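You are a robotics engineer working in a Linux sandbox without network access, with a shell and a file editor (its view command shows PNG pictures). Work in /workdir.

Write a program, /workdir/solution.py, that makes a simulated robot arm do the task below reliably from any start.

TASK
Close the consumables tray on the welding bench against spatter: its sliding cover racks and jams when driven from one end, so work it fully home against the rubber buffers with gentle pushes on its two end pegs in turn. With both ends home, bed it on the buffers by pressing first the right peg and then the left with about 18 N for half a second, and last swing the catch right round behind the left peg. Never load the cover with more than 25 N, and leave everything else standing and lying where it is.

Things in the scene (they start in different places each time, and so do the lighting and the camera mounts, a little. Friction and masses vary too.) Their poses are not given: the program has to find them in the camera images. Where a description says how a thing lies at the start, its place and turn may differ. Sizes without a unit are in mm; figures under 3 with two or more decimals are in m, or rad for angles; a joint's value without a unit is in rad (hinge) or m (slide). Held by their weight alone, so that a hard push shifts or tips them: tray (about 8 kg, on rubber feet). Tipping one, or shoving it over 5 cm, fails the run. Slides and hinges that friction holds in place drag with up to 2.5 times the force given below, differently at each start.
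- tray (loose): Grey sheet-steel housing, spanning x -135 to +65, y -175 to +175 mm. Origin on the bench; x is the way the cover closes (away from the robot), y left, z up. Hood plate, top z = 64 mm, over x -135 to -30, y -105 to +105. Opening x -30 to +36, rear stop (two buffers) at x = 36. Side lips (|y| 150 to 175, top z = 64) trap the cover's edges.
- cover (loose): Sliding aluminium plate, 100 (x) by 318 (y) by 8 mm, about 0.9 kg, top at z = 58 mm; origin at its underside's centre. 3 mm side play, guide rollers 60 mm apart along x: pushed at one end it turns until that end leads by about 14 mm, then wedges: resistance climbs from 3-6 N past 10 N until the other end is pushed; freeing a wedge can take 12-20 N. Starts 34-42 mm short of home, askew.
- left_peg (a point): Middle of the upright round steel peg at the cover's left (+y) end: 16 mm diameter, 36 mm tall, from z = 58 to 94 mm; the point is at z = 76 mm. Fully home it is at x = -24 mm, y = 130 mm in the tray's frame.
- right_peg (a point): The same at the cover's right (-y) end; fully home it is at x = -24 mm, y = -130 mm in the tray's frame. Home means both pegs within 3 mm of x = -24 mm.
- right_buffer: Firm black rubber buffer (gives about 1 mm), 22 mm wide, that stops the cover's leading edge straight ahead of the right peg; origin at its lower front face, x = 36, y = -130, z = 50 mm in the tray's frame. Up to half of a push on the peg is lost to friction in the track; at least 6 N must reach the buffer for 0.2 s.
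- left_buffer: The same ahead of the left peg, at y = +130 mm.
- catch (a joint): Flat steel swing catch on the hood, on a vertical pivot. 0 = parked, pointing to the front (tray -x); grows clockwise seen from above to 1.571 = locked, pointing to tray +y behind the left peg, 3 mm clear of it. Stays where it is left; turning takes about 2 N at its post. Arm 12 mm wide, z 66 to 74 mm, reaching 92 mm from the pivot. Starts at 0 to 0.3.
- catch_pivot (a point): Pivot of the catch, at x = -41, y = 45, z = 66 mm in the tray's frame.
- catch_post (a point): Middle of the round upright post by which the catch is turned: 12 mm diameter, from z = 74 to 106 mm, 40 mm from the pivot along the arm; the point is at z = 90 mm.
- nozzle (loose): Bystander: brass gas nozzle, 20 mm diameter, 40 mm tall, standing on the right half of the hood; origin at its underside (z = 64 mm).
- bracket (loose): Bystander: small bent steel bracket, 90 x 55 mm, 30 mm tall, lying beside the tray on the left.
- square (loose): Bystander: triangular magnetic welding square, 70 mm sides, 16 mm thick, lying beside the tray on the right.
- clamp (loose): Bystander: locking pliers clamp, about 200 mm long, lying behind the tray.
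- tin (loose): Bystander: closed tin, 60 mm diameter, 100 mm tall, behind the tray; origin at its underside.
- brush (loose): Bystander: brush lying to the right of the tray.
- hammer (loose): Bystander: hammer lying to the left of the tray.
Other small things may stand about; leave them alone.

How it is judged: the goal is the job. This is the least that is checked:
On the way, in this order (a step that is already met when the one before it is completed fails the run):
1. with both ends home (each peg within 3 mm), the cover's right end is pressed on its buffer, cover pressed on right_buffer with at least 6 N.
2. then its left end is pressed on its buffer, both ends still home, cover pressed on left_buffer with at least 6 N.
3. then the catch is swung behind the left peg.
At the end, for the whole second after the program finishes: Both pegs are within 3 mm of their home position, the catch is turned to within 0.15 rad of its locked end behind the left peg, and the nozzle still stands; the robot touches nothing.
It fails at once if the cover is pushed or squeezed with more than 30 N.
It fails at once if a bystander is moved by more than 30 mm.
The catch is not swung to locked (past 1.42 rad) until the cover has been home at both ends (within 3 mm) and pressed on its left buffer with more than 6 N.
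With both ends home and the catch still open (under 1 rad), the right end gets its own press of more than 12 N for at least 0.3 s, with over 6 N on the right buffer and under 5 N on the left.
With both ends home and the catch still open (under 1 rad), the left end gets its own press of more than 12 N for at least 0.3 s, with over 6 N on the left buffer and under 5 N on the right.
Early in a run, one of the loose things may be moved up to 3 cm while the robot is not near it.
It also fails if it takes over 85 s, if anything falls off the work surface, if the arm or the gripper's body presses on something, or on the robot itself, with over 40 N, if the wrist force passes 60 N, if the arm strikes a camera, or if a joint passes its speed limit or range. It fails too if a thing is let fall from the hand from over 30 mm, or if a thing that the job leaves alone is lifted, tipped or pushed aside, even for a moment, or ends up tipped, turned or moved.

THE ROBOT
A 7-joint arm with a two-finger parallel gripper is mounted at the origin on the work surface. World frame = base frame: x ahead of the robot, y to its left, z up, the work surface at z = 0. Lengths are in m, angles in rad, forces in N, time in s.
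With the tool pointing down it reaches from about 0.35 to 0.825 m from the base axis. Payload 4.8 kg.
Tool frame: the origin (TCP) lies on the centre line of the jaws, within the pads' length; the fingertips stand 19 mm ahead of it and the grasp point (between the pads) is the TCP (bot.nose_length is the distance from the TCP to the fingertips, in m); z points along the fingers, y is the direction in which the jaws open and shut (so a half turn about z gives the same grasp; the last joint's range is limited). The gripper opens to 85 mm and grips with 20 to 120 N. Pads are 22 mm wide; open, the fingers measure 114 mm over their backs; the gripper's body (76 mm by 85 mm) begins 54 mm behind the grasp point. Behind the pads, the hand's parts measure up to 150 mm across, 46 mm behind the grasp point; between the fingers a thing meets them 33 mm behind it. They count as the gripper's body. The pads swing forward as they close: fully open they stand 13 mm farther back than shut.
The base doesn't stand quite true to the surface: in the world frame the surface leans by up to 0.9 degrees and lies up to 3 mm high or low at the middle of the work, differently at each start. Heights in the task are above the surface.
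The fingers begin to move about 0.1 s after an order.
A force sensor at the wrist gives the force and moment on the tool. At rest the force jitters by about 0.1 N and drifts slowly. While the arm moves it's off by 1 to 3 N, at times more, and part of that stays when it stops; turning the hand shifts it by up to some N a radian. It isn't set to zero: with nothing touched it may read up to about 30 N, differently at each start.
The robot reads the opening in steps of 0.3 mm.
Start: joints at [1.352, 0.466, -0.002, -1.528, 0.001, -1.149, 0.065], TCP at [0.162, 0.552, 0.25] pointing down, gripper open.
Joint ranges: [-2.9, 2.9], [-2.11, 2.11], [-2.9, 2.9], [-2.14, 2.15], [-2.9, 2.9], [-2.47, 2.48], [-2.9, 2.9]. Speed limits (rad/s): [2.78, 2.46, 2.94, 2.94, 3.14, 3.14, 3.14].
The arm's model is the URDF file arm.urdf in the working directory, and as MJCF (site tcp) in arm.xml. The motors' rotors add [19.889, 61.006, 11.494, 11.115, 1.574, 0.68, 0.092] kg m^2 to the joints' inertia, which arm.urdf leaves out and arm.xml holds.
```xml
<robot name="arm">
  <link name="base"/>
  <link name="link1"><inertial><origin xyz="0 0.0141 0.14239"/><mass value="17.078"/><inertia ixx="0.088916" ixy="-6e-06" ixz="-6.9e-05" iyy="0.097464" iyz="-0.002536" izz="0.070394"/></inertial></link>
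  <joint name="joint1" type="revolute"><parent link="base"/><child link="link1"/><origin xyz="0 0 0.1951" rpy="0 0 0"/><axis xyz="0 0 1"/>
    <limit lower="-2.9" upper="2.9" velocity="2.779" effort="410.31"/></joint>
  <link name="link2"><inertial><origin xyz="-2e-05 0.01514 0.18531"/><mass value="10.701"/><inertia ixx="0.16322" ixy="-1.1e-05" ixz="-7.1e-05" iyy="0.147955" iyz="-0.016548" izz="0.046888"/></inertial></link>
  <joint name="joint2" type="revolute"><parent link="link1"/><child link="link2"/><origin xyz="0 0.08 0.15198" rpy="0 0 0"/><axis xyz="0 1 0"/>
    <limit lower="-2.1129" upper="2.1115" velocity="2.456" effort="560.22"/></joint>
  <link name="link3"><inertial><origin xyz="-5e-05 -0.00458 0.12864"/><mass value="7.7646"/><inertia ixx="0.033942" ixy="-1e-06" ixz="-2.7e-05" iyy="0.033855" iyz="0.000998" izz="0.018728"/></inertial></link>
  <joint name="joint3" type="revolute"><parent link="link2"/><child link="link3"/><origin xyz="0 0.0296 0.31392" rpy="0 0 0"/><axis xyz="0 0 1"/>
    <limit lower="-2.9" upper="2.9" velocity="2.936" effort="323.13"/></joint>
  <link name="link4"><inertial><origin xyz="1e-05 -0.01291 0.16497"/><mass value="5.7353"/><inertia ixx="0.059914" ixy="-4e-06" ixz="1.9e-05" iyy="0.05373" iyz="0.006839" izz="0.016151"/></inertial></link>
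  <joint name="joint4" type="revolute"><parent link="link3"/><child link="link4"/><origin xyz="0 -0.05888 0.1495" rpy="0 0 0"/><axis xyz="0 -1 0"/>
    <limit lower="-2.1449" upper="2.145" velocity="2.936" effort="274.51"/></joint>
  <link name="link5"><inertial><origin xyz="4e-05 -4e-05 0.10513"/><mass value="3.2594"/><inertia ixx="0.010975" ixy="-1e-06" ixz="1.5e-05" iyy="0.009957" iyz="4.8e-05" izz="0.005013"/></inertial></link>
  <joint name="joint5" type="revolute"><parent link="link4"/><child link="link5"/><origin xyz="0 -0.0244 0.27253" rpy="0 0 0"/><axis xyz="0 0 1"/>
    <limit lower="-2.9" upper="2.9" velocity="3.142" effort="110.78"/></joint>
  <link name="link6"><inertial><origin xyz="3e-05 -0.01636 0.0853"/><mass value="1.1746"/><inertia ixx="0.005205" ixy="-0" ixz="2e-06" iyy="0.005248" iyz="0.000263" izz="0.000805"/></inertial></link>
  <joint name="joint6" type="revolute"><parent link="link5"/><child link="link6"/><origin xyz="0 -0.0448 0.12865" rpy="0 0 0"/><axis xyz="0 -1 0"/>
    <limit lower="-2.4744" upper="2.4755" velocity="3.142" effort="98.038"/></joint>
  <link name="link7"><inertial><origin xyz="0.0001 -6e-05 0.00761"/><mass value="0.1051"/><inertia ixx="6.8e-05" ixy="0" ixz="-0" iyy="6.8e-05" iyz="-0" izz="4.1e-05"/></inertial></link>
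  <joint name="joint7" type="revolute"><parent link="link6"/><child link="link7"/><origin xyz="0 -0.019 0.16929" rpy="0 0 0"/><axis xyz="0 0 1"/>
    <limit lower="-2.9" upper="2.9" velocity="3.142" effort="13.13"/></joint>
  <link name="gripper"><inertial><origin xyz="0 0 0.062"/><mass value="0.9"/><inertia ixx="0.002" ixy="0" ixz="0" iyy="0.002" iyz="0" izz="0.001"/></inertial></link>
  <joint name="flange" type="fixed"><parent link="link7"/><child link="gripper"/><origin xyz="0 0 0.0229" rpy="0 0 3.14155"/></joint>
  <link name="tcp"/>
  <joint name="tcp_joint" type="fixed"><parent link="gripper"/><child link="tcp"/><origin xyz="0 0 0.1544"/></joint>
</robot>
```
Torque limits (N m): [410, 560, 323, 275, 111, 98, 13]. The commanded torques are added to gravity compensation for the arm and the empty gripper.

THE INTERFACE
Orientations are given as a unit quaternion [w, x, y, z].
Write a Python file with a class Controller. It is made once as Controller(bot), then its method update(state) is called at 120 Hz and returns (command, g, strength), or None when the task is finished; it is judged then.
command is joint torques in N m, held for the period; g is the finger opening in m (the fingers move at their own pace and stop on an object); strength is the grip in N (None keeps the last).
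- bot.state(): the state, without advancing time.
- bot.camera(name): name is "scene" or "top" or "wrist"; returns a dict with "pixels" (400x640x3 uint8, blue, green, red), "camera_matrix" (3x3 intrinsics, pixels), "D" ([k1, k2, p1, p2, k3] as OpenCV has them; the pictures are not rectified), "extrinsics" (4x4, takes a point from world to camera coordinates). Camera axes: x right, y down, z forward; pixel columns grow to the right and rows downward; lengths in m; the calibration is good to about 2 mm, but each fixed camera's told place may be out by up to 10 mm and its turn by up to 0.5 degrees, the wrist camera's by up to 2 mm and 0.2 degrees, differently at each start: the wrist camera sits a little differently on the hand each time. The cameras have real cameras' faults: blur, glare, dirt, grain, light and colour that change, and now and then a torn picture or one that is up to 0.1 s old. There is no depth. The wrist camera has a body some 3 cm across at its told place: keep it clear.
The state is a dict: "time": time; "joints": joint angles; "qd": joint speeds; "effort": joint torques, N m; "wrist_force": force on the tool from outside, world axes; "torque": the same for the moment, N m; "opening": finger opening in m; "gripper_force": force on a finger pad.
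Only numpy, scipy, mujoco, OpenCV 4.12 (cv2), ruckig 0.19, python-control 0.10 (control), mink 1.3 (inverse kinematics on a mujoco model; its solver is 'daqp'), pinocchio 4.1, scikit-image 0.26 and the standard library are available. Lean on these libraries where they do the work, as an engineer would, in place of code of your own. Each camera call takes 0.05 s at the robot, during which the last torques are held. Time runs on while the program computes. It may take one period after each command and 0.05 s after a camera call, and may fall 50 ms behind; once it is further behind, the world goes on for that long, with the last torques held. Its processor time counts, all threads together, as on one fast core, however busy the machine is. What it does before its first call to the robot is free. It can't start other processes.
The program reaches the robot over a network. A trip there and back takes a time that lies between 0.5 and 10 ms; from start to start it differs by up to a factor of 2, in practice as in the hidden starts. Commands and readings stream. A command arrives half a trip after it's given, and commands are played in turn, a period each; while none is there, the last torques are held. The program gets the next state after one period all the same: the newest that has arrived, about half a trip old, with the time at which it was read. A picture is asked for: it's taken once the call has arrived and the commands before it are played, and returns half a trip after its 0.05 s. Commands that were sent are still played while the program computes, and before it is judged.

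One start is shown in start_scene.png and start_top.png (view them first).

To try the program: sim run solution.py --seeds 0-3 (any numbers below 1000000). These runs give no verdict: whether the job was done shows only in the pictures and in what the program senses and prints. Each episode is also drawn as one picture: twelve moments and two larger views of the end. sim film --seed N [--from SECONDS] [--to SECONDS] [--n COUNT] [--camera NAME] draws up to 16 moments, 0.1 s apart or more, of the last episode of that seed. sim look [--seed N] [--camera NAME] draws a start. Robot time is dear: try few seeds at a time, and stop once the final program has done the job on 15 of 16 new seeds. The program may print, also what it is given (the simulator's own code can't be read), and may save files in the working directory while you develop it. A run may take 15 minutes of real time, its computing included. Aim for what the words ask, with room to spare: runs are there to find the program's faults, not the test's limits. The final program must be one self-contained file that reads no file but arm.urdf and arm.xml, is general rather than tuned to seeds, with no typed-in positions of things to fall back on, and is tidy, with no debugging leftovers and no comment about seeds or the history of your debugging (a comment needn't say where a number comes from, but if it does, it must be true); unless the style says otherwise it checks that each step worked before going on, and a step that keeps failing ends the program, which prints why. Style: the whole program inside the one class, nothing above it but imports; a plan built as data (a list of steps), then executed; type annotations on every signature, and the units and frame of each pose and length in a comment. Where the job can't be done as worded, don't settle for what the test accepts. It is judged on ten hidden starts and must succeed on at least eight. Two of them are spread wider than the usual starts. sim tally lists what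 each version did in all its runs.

View /workdir/start_scene.png

View /workdir/start_top.png

```bash
cd /workdir; ls -la; cat arm.xml; sim --help; sim run --help; sim look --help; nproc
```

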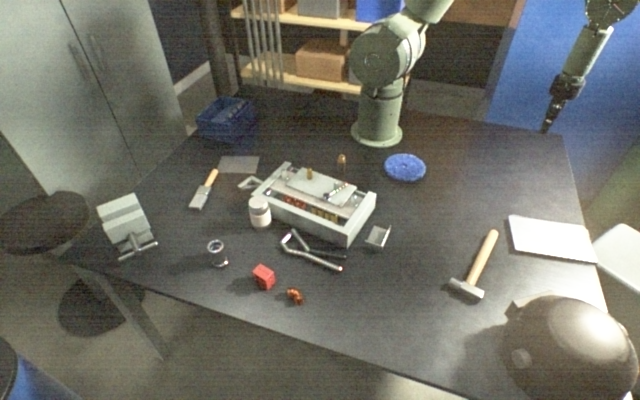

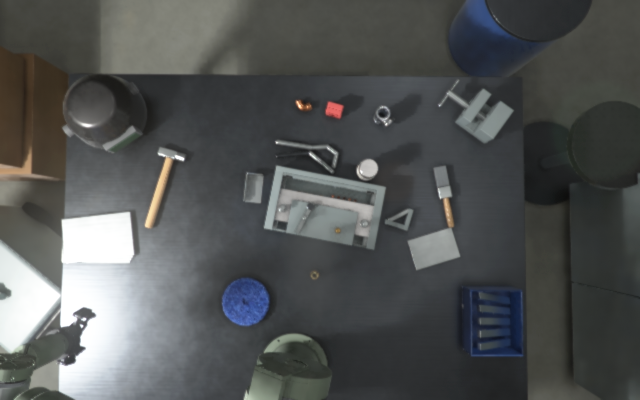

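```text
total 612
drwxr-xr-x  3 agent agent   4096 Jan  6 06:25 .
drwxr-xr-x 23 root  root    4096 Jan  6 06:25 ..
-rw-r--r--  1 agent agent   3493 Jan  1  1970 arm.urdf
-rw-r--r--  1 agent agent   2423 Jan  1  1970 arm.xml
drwxr-xr-x  2 agent agent   4096 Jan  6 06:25 pics
-rw-r--r--  1 agent agent 367269 Jan  1  1970 start_scene.png
-rw-r--r--  1 agent agent 236628 Jan  1  1970 start_top.png
<mujoco model="arm">
  <compiler angle="radian" eulerseq="XYZ"/>
  <worldbody>
    <body name="link1" pos="0 0 0.1951" euler="0 0 0">
      <joint name="joint1" axis="0 0 1" range="-2.9 2.9" armature="19.9"/>
      <inertial pos="0 0.0141 0.14239" mass="17.078" fullinertia="0.088916 0.097464 0.070394 -6e-06 -6.9e-05 -0.002536"/>
      <body name="link2" pos="0 0.08 0.15198" euler="0 0 0">
        <joint name="joint2" axis="0 1 0" range="-2.1129 2.1115" armature="61"/>
        <inertial pos="-2e-05 0.01514 0.18531" mass="10.701" fullinertia="0.16322 0.147955 0.046888 -1.1e-05 -7.1e-05 -0.016548"/>
        <body name="link3" pos="0 0.0296 0.31392" euler="0 0 0">
          <joint name="joint3" axis="0 0 1" range="-2.9 2.9" armature="11.5"/>
          <inertial pos="-5e-05 -0.00458 0.12864" mass="7.7646" fullinertia="0.033942 0.033855 0.018728 -1e-06 -2.7e-05 0.000998"/>
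          <body name="link4" pos="0 -0.05888 0.1495" euler="0 0 0">
            <joint name="joint4" axis="0 -1 0" range="-2.1449 2.145" armature="11.1"/>
            <inertial pos="1e-05 -0.01291 0.16497" mass="5.7353" fullinertia="0.059914 0.05373 0.016151 -4e-06 1.9e-05 0.006839"/>
            <body name="link5" pos="0 -0.0244 0.27253" euler="0 0 0">
              <joint name="joint5" axis="0 0 1" range="-2.9 2.9" armature="1.57"/>
              <inertial pos="4e-05 -4e-05 0.10513" mass="3.2594" fullinertia="0.010975 0.009957 0.005013 -1e-06 1.5e-05 4.8e-05"/>
              <body name="link6" pos="0 -0.0448 0.12865" euler="0 0 0">
                <joint name="joint6" axis="0 -1 0" range="-2.4744 2.4755" armature="0.68"/>
                <inertial pos="3e-05 -0.01636 0.0853" mass="1.1746" fullinertia="0.005205 0.005248 0.000805 -0 2e-06 0.000263"/>
                <body name="link7" pos="0 -0.019 0.16929" euler="0 0 0">
                  <joint name="joint7" axis="0 0 1" range="-2.9 2.9" armature="0.0923"/>
                  <inertial pos="0.0001 -6e-05 0.00761" mass="0.1051" fullinertia="6.8e-05 6.8e-05 4.1e-05 0 -0 -0"/>
                  <body name="gripper" pos="0 0 0.0229" euler="0 0 3.14155">
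                    <inertial pos="0 0 0.062" mass="0.9" diaginertia="0.002 0.002 0.001"/>
                    <site name="tcp" pos="0 0 0.1544"/>
                  </body>
                </body>
              </body>
            </body>
          </body>
        </body>
      </body>
    </body>
  </worldbody>
</mujoco>usage: sim [-h] {run,look,film,tally} ...

positional arguments:
  {run,look,film,tally}

options:
  -h, --help            show this help message and exit
usage: sim run [-h] [--seeds SEEDS] [--film] program

positional arguments:
  program

options:
  -h, --help     show this help message and exit
  --seeds SEEDS
  --film
usage: sim look [-h] [--seed SEED] [--camera CAMERA]

options:
  -h, --help       show this help message and exit
  --seed SEED
  --camera CAMERA
4
```

```bash
cd /workdir; sim film --help; for s in 1 2 3; do sim look --seed $s --camera top; done; sim look --seed 1 --camera wrist; ls pics; python -c "
import cv2
a=cv2.imread('start_top.png');print(a.shape)
cv2.imwrite('/tmp/a.png',cv2.resize(a[130:290,220:440],None,fx=5,fy=5,interpolation=cv2.INTER_CUBIC))
a=cv2.imread('start_scene.png')
cv2.imwrite('/tmp/b.png',cv2.resize(a[130:290,220:440],None,fx=5,fy=5,interpolation=cv2.INTER_CUBIC))
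"
```

View /tmp/a.png

View /tmp/b.png

```text
usage: sim film [-h] [--seed SEED] [--from START] [--to STOP] [--n N]
                [--camera CAMERA]

options:
  -h, --help       show this help message and exit
  --seed SEED
  --from START
  --to STOP
  --n N
  --camera CAMERA
picture: /workdir/pics/look_1.png
picture: /workdir/pics/look_2.png
picture: /workdir/pics/look_3.png
picture: /workdir/pics/look_4.png
look_1.png
look_2.png
look_3.png
look_4.png
(400, 640, 3)
```

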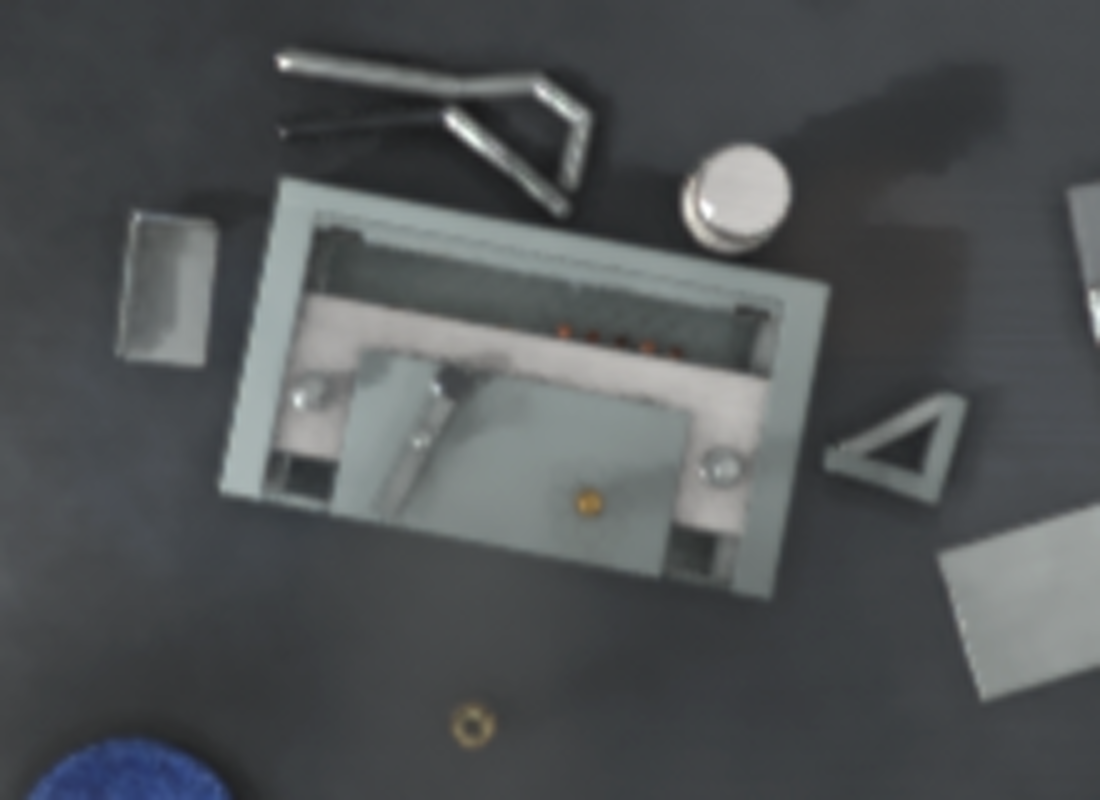

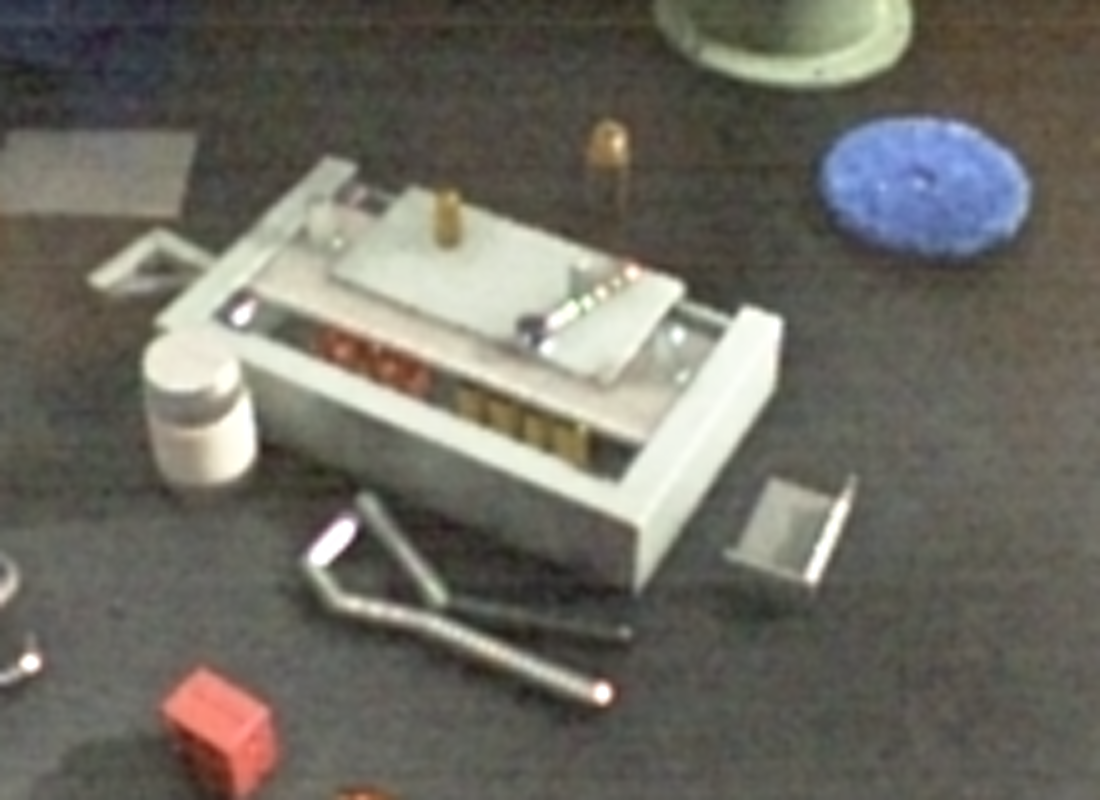

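```bash
cd /workdir; python -c "
import cv2,numpy as np
a=[cv2.imread(f'pics/look_{i}.png') for i in (1,2,3,4)];print([x.shape for x in a])
cv2.imwrite('/tmp/a.png',np.vstack([np.hstack(a[:2]),np.hstack(a[2:])]))
"
```

View /tmp/a.png

```text
[(400, 640, 3), (400, 640, 3), (400, 640, 3), (400, 640, 3)]
```

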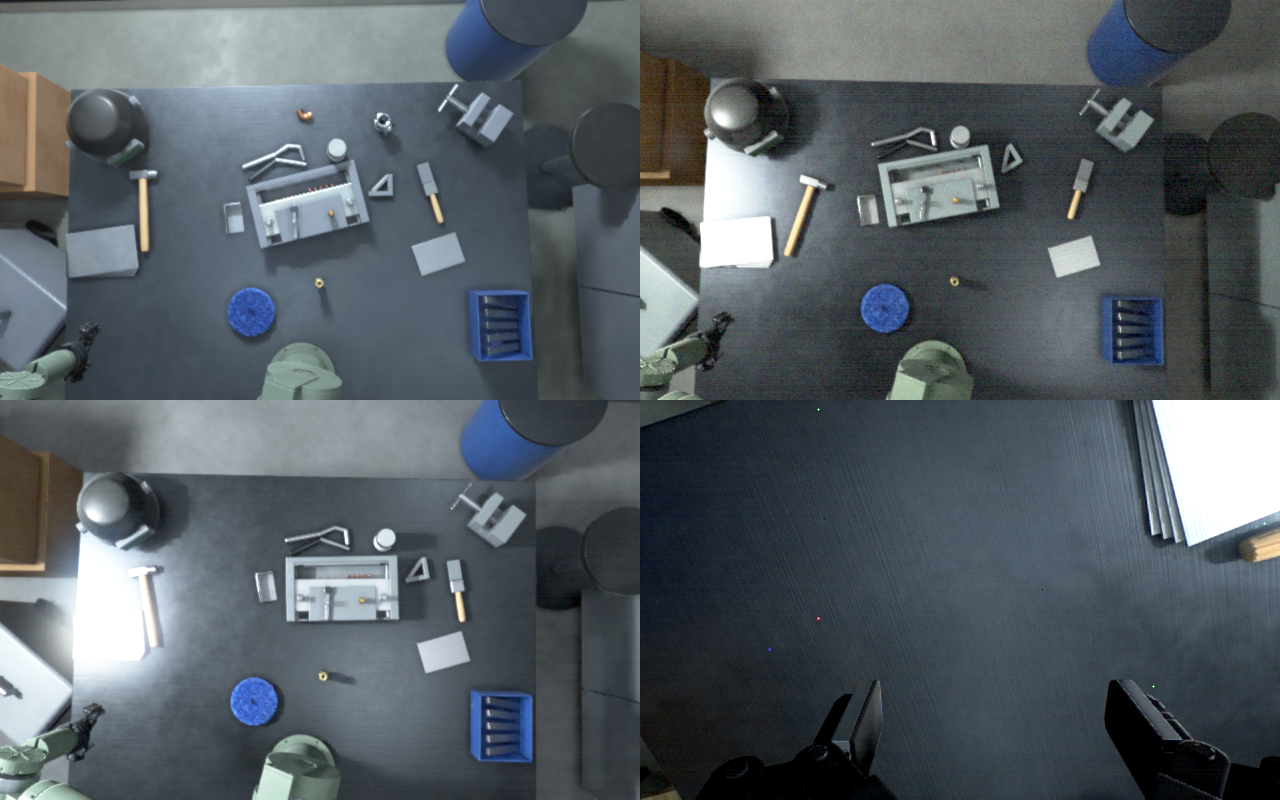

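```bash
cd /workdir; mkdir -p dev data; cat > dev/probe.py <<'E'
import numpy as np, mujoco, pickle, time
class Controller:
    def __init__(s,bot):
        s.bot=bot; s.m=mujoco.MjModel.from_xml_path('arm.xml'); s.d=mujoco.MjData(s.m)
    def update(s,st):
        np.set_printoptions(precision=4,suppress=True)
        print(st, s.bot.nose_length, [a for a in dir(s.bot) if a[0]!='_'])
        c={n:s.bot.camera(n) for n in ('top','scene','wrist')}
        s.d.qpos[:]=st['joints']; mujoco.mj_forward(s.m,s.d)
        T=np.eye(4);T[:3,:3]=s.d.site_xmat[0].reshape(3,3);T[:3,3]=s.d.site_xpos[0]
        print(T)
        for n in c: print(n,c[n].keys(),c[n]['camera_matrix'],c[n]['D'],np.linalg.inv(c[n]['extrinsics']),sep='\n')
        print(np.linalg.inv(T)@np.linalg.inv(c['wrist']['extrinsics']))
        pickle.dump(c,open(f'data/probe_{time.time():.2f}.pkl','wb'))
        return None
E
sim run dev/probe.py --seeds 1; ls data pics
```

```text
seed 1: ran (1.45 s)
  peaks (forces smoothed over 0.04 s; joint_speed as a share of its limit): {'wrist_N': 0.03, 'joint_speed': 0.0}
  printed:
    {'time': 0.0, 'joints': array([ 1.3524,  0.4662, -0.0015, -1.5282,  0.0009, -1.1487,  0.0646]), 'qd': array([-0.0007, -0.    ,  0.0008,  0.0006,  0.0005,  0.0006,  0.0003]), 'effort': array([ -1.0189, -73.5622,  -4.9067,  27.3691,  -1.2237,   0.0247,
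             0.0368]), 'wrist_force': array([  2.0597, -12.644 ,  -5.7985]), 'torque': array([-0.1438,  0.0367, -0.142 ]), 'gripper_force': 0.0, 'opening': 0.085407} 0.019 ['Unreachable', 'camera', 'nose_length', 'state']
    [[ 0.2808  0.9598 -0.0004  0.1613]
     [ 0.9598 -0.2808 -0.0015  0.5514]
     [-0.0015 -0.     -1.      0.2496]
     [ 0.      0.      0.      1.    ]]
    top
    dict_keys(['pixels', 'camera_matrix', 'D', 'extrinsics'])
    [[504.7222   0.     320.1333]
     [  0.     504.2556 194.9667]
     [  0.       0.       1.    ]]
    [0. 0. 0. 0. 0.]
    [[-0.0201 -0.9974  0.0686  0.4568]
     [-0.9998  0.0204  0.0036 -0.0617]
     [-0.005  -0.0685 -0.9976  1.6394]
     [ 0.      0.      0.      1.    ]]
    scene
    dict_keys(['pixels', 'camera_matrix', 'D', 'extrinsics'])
    [[365.2889   0.     319.5   ]
     [  0.     365.2889 199.5   ]
     [  0.       0.       1.    ]]
    [-0.05  0.06  0.    0.    0.  ]
    [[-0.3442  0.6494 -0.6781  1.301 ]
     [ 0.9388  0.2472 -0.2398  0.2075]
     [ 0.0119 -0.7191 -0.6948  0.8218]
     [ 0.      0.      0.      1.    ]]
    wrist
    dict_keys(['pixels', 'camera_matrix', 'D', 'extrinsics'])
    [[392.94   0.   317.83]
     [  0.   392.35 203.05]
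     [  0.     0.     1.  ]]
    [-0.0512  0.0624  0.0004  0.0016 -0.0219]
    [[ 0.9598 -0.2661 -0.0888  0.1699]
     [-0.2806 -0.9103 -0.3045  0.6345]
     [ 0.0002  0.3172 -0.9484  0.3733]
     [ 0.      0.      0.      1.    ]]
    [[ 0.0003 -0.9489 -0.3157  0.0819]
     [ 1.      0.0002  0.0003 -0.0151]
     [-0.0002 -0.3157  0.9489 -0.1239]
     [ 0.      0.      0.      1.    ]]
1 run
data:
probe_1799216811.82.pkl

pics:
look_1.png
look_2.png
look_3.png
look_4.png
```

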